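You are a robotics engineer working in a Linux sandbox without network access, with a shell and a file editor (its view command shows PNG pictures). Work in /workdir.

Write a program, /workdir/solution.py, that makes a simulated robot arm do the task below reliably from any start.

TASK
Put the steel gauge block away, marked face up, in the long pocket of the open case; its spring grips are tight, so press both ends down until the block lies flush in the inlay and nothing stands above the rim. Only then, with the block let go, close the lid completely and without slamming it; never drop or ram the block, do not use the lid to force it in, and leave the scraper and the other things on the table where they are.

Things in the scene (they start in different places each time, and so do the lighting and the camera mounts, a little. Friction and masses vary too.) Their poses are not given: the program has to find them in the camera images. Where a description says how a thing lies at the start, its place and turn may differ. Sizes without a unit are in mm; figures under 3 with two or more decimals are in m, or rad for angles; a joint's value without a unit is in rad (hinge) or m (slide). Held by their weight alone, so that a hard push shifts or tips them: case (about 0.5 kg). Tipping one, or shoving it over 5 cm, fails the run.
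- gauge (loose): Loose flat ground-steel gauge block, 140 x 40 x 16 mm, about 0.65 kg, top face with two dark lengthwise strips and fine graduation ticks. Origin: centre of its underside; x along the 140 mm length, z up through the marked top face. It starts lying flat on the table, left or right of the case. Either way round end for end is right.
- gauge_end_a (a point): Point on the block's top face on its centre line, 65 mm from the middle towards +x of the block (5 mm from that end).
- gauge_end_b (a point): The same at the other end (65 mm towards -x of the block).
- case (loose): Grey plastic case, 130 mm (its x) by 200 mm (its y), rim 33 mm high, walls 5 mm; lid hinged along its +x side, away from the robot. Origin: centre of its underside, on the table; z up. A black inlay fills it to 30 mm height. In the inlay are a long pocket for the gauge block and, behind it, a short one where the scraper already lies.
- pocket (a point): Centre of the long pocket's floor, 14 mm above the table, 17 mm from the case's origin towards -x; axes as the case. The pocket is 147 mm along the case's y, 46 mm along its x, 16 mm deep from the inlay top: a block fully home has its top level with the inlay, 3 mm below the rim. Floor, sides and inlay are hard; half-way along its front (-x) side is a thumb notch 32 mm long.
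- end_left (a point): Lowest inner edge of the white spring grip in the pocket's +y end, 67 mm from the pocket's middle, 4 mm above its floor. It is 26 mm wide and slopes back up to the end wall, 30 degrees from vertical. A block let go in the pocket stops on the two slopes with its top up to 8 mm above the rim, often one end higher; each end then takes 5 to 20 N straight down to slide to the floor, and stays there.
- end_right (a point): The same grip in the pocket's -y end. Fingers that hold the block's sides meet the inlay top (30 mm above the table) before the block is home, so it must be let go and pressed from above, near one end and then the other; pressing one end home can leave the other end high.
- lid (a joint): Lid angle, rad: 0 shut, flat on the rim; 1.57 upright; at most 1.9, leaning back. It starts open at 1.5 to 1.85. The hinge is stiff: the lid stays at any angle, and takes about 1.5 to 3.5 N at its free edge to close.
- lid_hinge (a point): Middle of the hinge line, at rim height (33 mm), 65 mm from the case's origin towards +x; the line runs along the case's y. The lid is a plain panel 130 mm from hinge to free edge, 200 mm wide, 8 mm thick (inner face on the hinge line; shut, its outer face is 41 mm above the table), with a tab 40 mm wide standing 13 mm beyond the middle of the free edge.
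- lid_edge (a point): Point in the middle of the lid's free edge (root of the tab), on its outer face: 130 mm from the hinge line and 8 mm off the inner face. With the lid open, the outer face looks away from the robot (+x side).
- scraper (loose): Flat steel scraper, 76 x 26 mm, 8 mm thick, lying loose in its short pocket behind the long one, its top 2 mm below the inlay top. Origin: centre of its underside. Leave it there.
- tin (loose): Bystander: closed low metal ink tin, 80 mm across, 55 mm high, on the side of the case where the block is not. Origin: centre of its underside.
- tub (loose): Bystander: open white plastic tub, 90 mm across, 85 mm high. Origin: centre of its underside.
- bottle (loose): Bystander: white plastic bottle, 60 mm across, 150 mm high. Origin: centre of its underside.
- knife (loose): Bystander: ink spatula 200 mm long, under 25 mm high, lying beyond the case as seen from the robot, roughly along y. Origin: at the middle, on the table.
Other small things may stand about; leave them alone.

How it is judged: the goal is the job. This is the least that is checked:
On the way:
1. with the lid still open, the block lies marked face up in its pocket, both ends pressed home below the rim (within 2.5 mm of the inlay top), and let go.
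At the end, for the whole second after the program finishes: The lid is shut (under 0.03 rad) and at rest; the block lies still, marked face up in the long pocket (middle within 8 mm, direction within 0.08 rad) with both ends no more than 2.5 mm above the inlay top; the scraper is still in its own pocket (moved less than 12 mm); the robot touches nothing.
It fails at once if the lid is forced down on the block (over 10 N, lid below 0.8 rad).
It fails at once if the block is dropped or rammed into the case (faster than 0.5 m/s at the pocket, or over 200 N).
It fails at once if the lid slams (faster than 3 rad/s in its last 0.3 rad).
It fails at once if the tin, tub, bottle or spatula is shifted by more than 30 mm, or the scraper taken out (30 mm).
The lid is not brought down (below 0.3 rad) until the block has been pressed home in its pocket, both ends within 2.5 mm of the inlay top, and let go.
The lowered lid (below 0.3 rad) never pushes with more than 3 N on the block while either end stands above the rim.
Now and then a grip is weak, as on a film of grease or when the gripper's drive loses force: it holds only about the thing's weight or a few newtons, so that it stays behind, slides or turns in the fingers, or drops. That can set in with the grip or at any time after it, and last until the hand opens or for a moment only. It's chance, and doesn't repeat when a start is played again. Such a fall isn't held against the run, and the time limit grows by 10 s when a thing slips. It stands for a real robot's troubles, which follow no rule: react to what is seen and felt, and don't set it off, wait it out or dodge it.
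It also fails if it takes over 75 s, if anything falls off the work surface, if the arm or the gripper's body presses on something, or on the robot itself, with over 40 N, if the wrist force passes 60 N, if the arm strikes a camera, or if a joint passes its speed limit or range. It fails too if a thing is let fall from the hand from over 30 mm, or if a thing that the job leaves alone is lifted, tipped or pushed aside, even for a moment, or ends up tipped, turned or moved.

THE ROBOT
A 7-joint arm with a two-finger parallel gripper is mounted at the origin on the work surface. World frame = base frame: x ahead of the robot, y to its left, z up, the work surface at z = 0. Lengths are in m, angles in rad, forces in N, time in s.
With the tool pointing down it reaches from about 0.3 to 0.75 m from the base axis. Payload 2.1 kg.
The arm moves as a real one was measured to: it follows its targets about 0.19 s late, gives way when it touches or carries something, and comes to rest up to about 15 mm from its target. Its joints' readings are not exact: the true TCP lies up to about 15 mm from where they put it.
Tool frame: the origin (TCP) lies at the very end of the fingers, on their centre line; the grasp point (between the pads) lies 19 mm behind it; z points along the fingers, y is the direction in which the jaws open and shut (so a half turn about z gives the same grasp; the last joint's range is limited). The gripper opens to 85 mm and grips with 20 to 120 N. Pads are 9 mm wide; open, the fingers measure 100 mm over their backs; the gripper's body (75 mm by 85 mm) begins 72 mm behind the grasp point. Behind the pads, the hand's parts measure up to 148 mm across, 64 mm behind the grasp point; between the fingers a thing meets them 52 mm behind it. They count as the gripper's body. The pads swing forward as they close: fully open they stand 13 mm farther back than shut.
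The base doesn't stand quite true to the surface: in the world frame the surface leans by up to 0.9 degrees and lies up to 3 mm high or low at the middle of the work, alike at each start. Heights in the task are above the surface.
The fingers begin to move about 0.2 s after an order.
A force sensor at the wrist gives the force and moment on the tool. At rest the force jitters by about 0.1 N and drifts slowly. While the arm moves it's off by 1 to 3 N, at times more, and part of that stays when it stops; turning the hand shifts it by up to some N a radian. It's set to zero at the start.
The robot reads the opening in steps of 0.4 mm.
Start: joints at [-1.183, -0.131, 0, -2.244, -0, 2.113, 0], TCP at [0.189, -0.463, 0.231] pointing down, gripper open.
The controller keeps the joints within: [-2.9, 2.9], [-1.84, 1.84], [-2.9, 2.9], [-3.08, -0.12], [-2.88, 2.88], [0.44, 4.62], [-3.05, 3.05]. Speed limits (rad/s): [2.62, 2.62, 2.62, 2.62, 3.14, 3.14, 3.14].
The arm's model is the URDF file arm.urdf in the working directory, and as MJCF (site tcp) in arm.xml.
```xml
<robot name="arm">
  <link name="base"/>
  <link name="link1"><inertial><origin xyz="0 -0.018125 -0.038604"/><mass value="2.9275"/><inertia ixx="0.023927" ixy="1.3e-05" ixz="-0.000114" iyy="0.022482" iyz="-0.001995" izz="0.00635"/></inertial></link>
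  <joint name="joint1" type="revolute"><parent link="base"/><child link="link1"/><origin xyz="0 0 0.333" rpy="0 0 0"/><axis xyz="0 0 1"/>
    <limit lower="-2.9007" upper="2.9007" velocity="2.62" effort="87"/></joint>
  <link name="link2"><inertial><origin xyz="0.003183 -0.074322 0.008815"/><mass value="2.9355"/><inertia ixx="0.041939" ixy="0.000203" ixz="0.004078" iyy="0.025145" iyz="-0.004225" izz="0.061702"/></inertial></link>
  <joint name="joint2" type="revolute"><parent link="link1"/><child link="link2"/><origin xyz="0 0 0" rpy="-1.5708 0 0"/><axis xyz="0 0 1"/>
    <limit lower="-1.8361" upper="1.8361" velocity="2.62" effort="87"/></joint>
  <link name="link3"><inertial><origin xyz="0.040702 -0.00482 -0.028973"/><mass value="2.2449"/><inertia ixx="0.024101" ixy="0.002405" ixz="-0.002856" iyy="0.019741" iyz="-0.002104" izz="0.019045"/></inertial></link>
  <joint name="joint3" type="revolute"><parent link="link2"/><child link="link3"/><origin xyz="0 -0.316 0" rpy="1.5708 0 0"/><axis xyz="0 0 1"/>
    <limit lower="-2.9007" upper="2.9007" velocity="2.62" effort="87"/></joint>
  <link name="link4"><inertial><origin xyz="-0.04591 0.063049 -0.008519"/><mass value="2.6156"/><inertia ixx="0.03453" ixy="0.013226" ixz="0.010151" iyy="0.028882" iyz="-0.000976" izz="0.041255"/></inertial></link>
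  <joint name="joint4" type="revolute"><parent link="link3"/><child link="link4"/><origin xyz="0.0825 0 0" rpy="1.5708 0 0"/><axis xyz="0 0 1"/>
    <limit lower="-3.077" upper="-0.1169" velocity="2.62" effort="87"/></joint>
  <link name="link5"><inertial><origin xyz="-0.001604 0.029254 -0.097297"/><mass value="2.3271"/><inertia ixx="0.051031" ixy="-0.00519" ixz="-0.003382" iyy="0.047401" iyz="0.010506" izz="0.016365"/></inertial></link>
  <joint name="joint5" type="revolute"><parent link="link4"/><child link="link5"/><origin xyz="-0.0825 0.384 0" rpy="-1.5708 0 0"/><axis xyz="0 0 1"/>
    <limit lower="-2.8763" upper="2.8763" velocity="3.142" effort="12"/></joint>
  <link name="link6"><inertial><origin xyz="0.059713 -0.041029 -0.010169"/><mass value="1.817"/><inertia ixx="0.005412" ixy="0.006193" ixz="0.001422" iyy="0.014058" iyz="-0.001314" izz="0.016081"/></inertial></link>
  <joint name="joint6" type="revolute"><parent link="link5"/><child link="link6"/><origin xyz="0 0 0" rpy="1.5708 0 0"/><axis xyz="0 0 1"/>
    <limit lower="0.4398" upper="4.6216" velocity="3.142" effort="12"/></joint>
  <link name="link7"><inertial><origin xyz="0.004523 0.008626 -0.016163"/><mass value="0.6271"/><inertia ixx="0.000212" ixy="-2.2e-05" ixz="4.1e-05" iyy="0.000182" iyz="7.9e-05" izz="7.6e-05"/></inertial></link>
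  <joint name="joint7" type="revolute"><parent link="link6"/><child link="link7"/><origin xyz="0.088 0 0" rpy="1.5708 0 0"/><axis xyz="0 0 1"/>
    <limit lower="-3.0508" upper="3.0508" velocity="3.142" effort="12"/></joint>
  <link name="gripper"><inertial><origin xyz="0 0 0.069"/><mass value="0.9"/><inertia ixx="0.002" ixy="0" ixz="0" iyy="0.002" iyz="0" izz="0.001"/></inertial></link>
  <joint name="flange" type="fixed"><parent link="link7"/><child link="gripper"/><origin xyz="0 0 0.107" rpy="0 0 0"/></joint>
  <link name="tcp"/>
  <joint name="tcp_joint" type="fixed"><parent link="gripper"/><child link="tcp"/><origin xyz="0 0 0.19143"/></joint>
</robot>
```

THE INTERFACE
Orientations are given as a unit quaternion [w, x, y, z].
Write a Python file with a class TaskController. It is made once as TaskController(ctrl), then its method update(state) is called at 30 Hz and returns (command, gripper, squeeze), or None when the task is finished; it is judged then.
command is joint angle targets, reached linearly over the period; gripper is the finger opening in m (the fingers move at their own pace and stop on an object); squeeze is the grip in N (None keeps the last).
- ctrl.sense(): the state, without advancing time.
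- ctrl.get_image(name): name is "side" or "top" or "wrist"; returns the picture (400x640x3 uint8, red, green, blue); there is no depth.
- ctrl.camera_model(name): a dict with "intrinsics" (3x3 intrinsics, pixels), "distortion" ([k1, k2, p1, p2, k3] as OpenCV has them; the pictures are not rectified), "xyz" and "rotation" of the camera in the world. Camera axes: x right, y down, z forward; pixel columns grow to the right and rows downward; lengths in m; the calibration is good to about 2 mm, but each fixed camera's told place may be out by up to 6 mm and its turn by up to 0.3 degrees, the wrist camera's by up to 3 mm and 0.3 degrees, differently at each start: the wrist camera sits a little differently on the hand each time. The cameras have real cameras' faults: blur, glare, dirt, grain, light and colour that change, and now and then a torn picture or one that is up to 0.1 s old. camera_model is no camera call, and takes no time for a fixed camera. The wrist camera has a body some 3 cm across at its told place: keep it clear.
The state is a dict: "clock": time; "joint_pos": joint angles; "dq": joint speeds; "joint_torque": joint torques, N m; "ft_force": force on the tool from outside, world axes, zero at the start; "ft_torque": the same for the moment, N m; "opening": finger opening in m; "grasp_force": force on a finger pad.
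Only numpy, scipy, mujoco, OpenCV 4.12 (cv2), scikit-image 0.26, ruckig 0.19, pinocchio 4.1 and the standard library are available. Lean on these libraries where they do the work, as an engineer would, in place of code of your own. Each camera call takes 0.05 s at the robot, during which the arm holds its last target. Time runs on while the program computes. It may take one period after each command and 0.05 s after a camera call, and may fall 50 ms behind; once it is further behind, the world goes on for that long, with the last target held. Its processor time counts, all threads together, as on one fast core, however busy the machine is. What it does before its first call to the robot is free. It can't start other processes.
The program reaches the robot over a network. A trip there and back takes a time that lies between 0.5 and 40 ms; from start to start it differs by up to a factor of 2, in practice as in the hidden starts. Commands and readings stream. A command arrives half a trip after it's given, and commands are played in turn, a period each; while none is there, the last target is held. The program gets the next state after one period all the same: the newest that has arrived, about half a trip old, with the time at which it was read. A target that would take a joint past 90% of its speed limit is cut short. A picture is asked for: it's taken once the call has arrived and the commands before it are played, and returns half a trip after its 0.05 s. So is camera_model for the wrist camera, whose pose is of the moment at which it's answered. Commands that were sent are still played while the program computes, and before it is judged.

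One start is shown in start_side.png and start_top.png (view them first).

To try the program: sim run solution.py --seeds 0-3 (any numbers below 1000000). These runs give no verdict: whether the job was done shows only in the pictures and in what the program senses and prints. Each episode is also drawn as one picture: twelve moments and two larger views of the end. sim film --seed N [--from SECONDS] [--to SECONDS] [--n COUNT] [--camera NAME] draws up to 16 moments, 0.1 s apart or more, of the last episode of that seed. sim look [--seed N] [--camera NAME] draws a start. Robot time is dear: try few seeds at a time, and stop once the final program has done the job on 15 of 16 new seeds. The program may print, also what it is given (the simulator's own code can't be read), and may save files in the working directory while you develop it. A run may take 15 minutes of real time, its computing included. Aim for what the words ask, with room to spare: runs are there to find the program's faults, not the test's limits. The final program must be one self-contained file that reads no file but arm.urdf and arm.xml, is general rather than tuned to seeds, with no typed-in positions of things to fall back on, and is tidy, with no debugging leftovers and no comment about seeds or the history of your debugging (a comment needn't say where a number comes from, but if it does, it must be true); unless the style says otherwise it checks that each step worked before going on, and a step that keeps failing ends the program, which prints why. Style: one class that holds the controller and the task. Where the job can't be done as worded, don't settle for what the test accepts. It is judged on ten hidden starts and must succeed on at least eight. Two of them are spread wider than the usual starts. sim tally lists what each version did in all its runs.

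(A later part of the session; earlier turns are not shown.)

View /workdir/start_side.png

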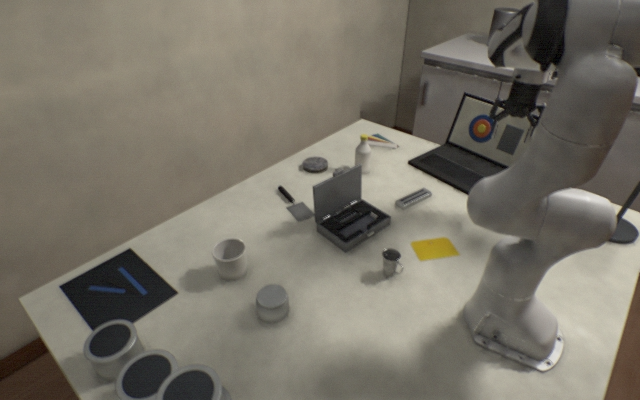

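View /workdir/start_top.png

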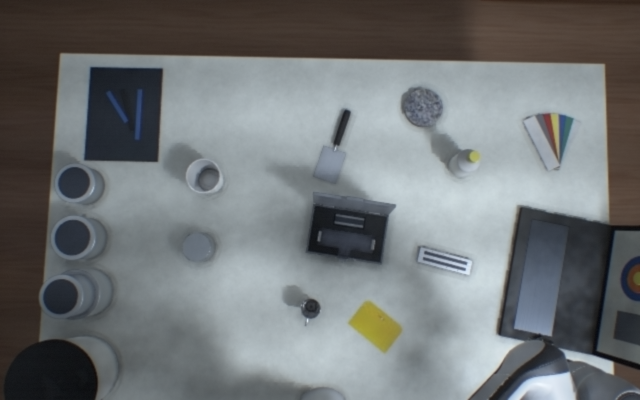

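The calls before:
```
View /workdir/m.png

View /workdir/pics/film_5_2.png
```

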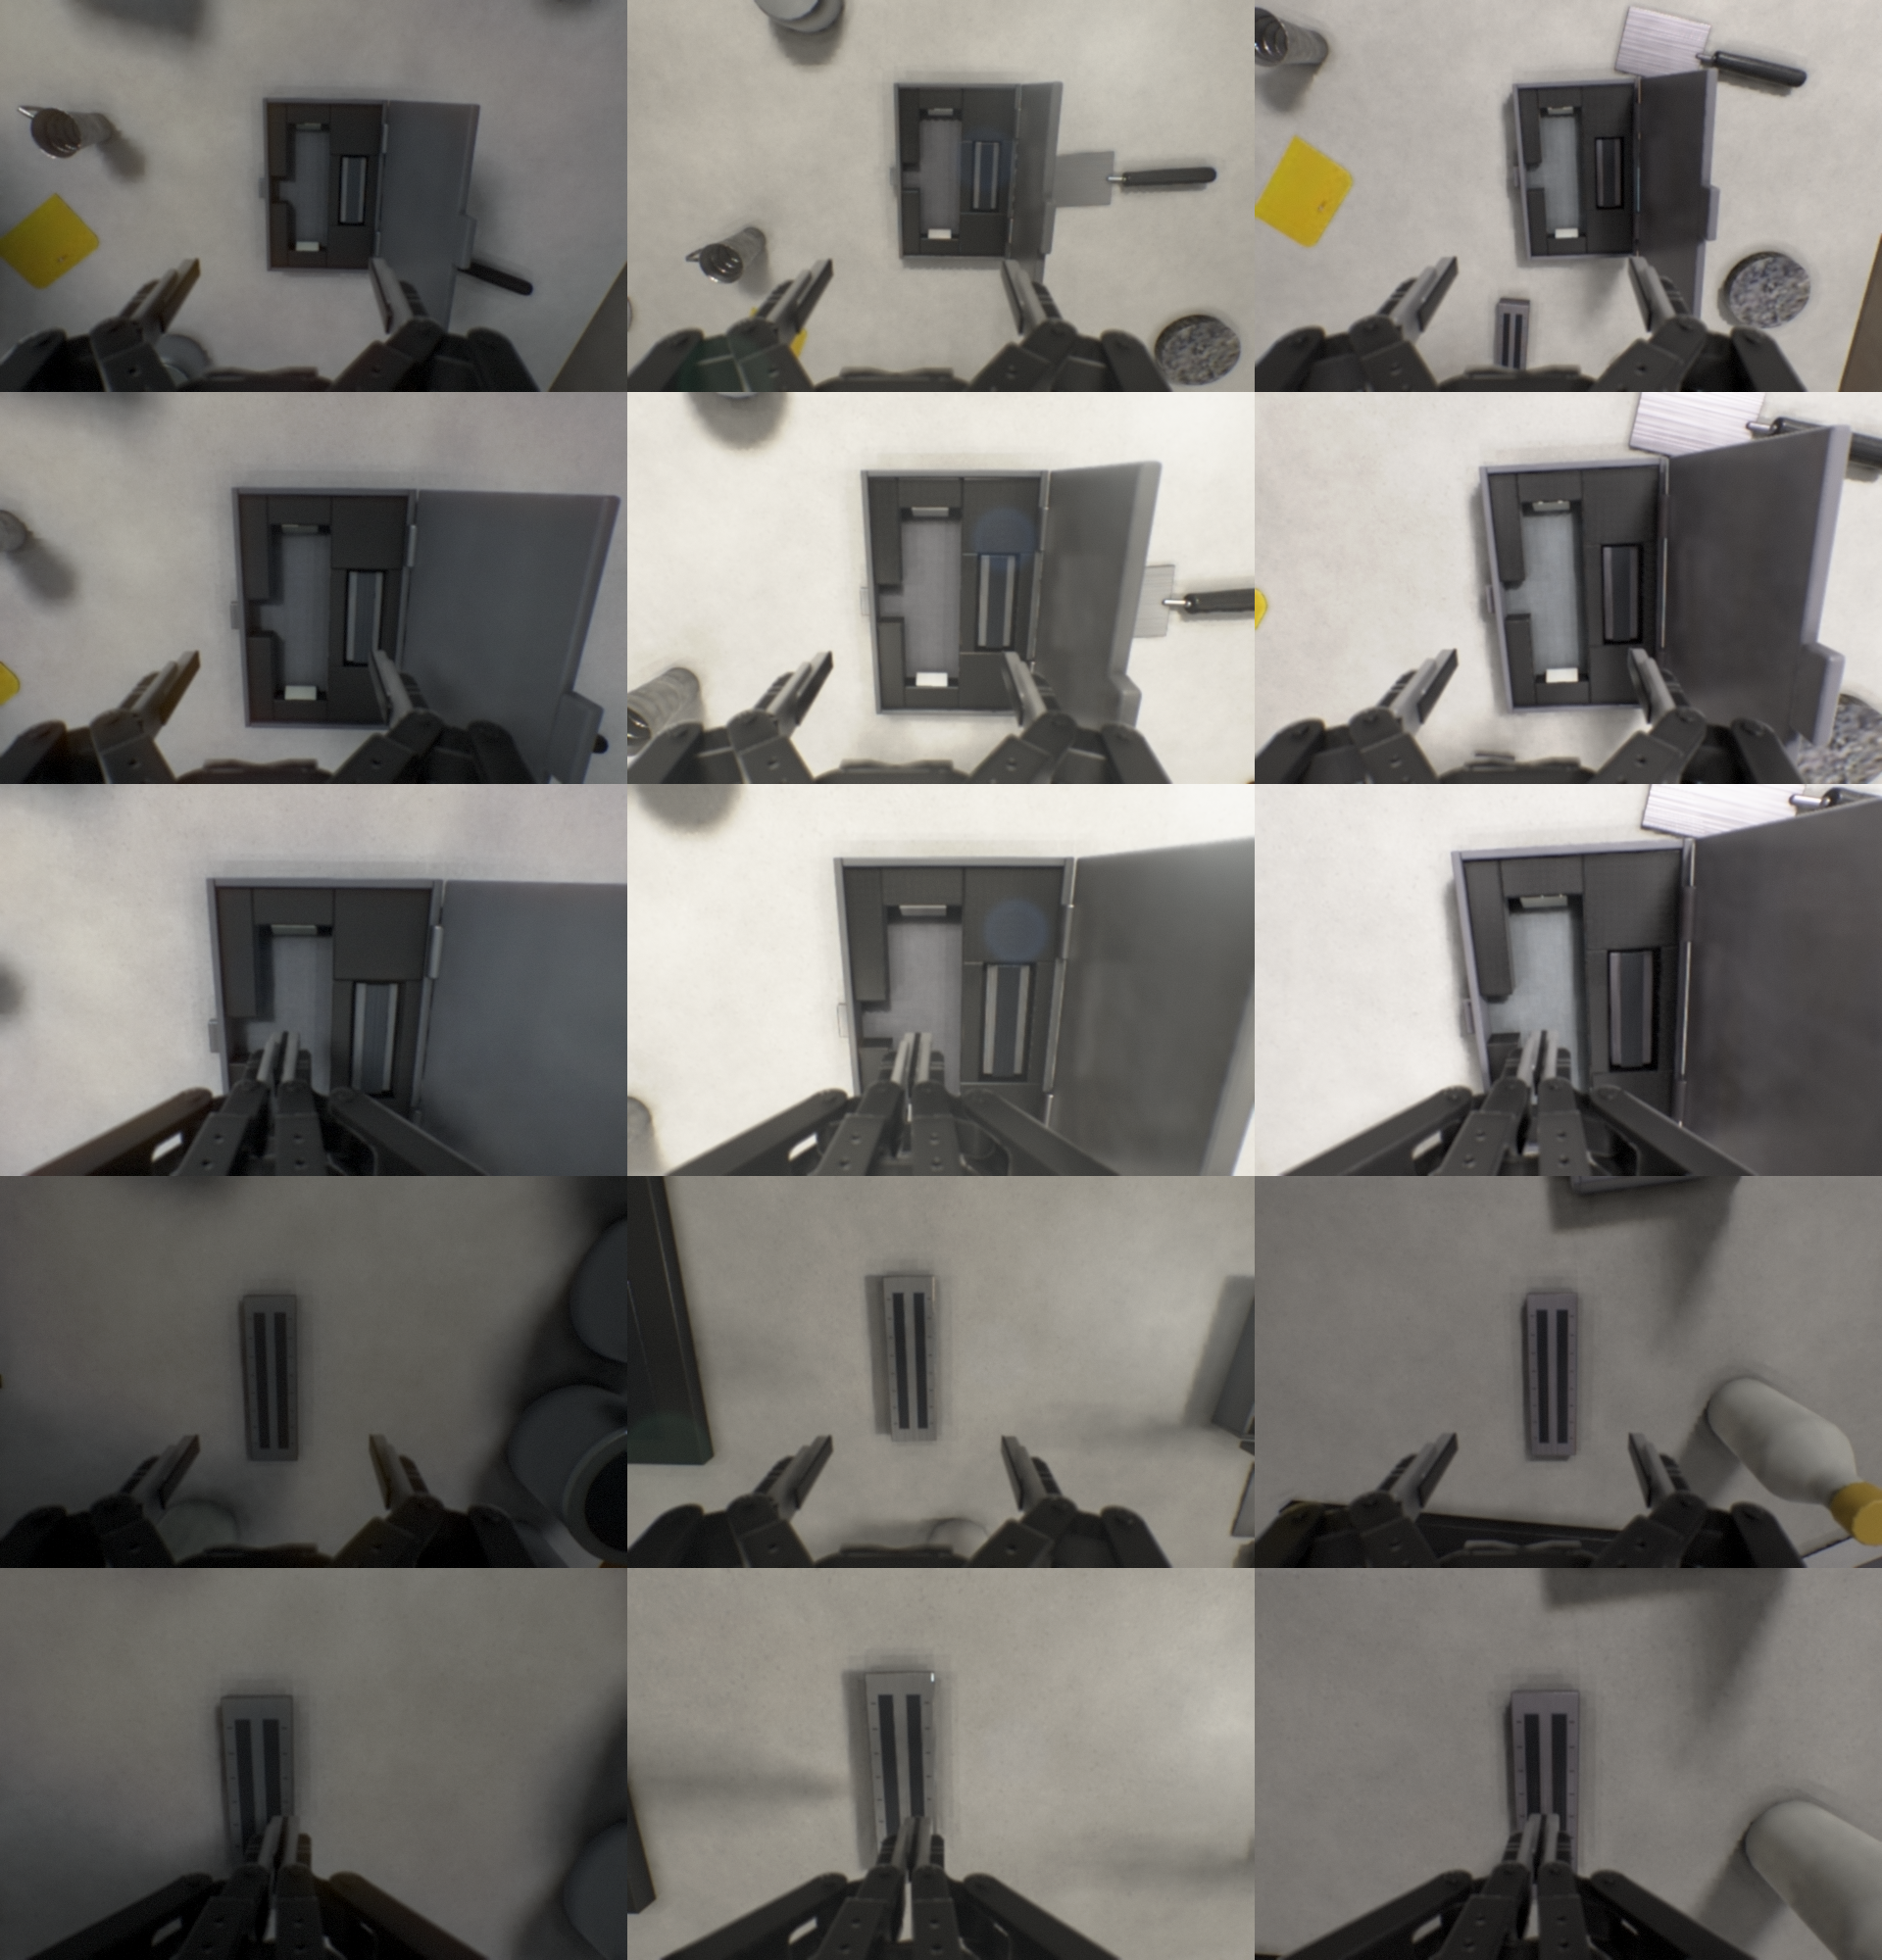

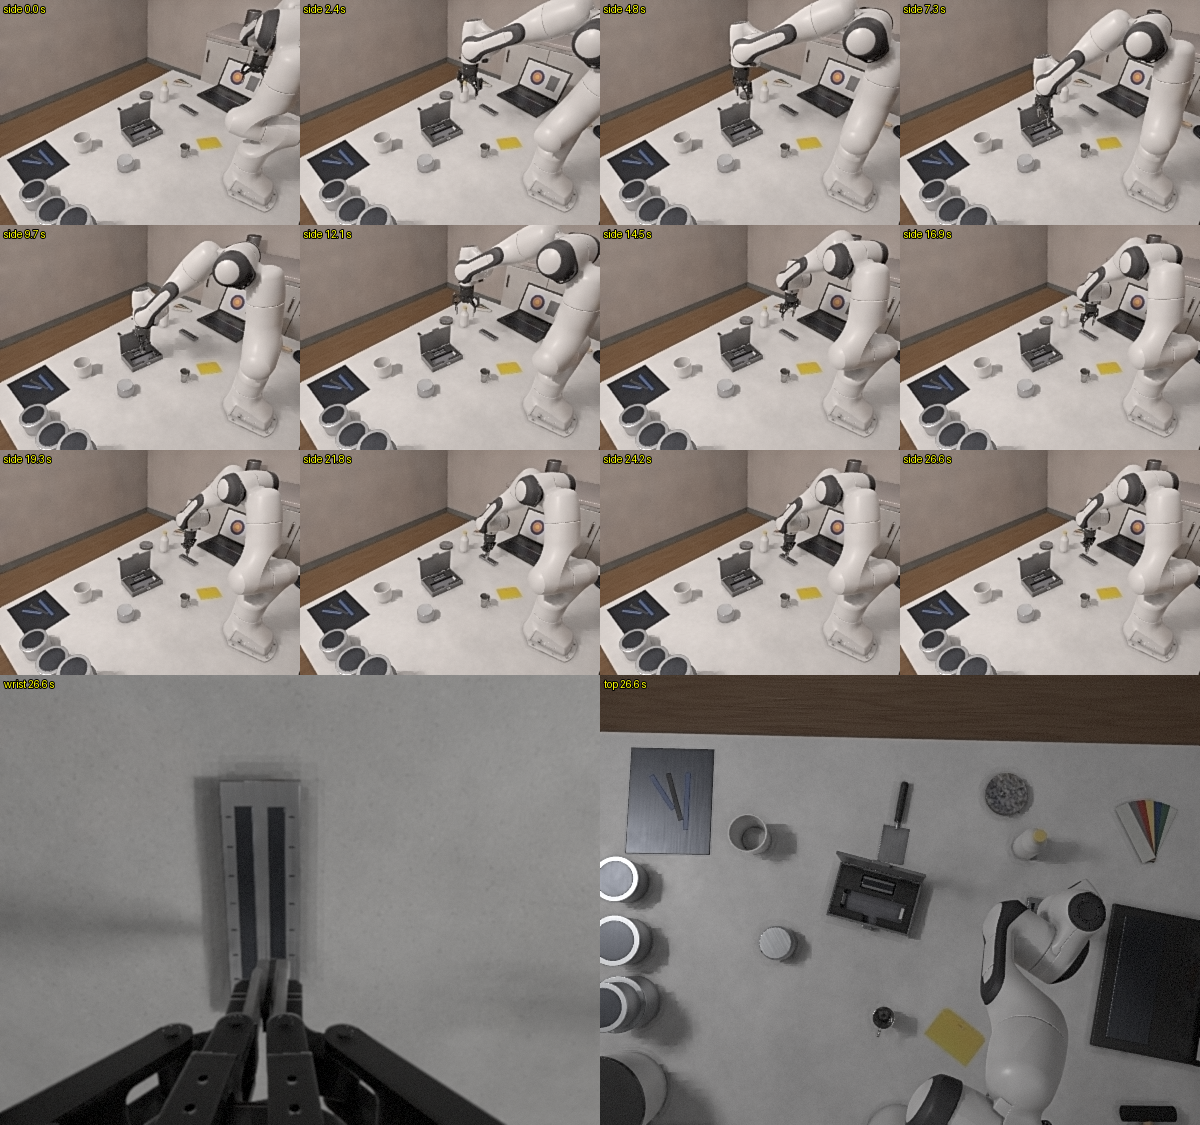

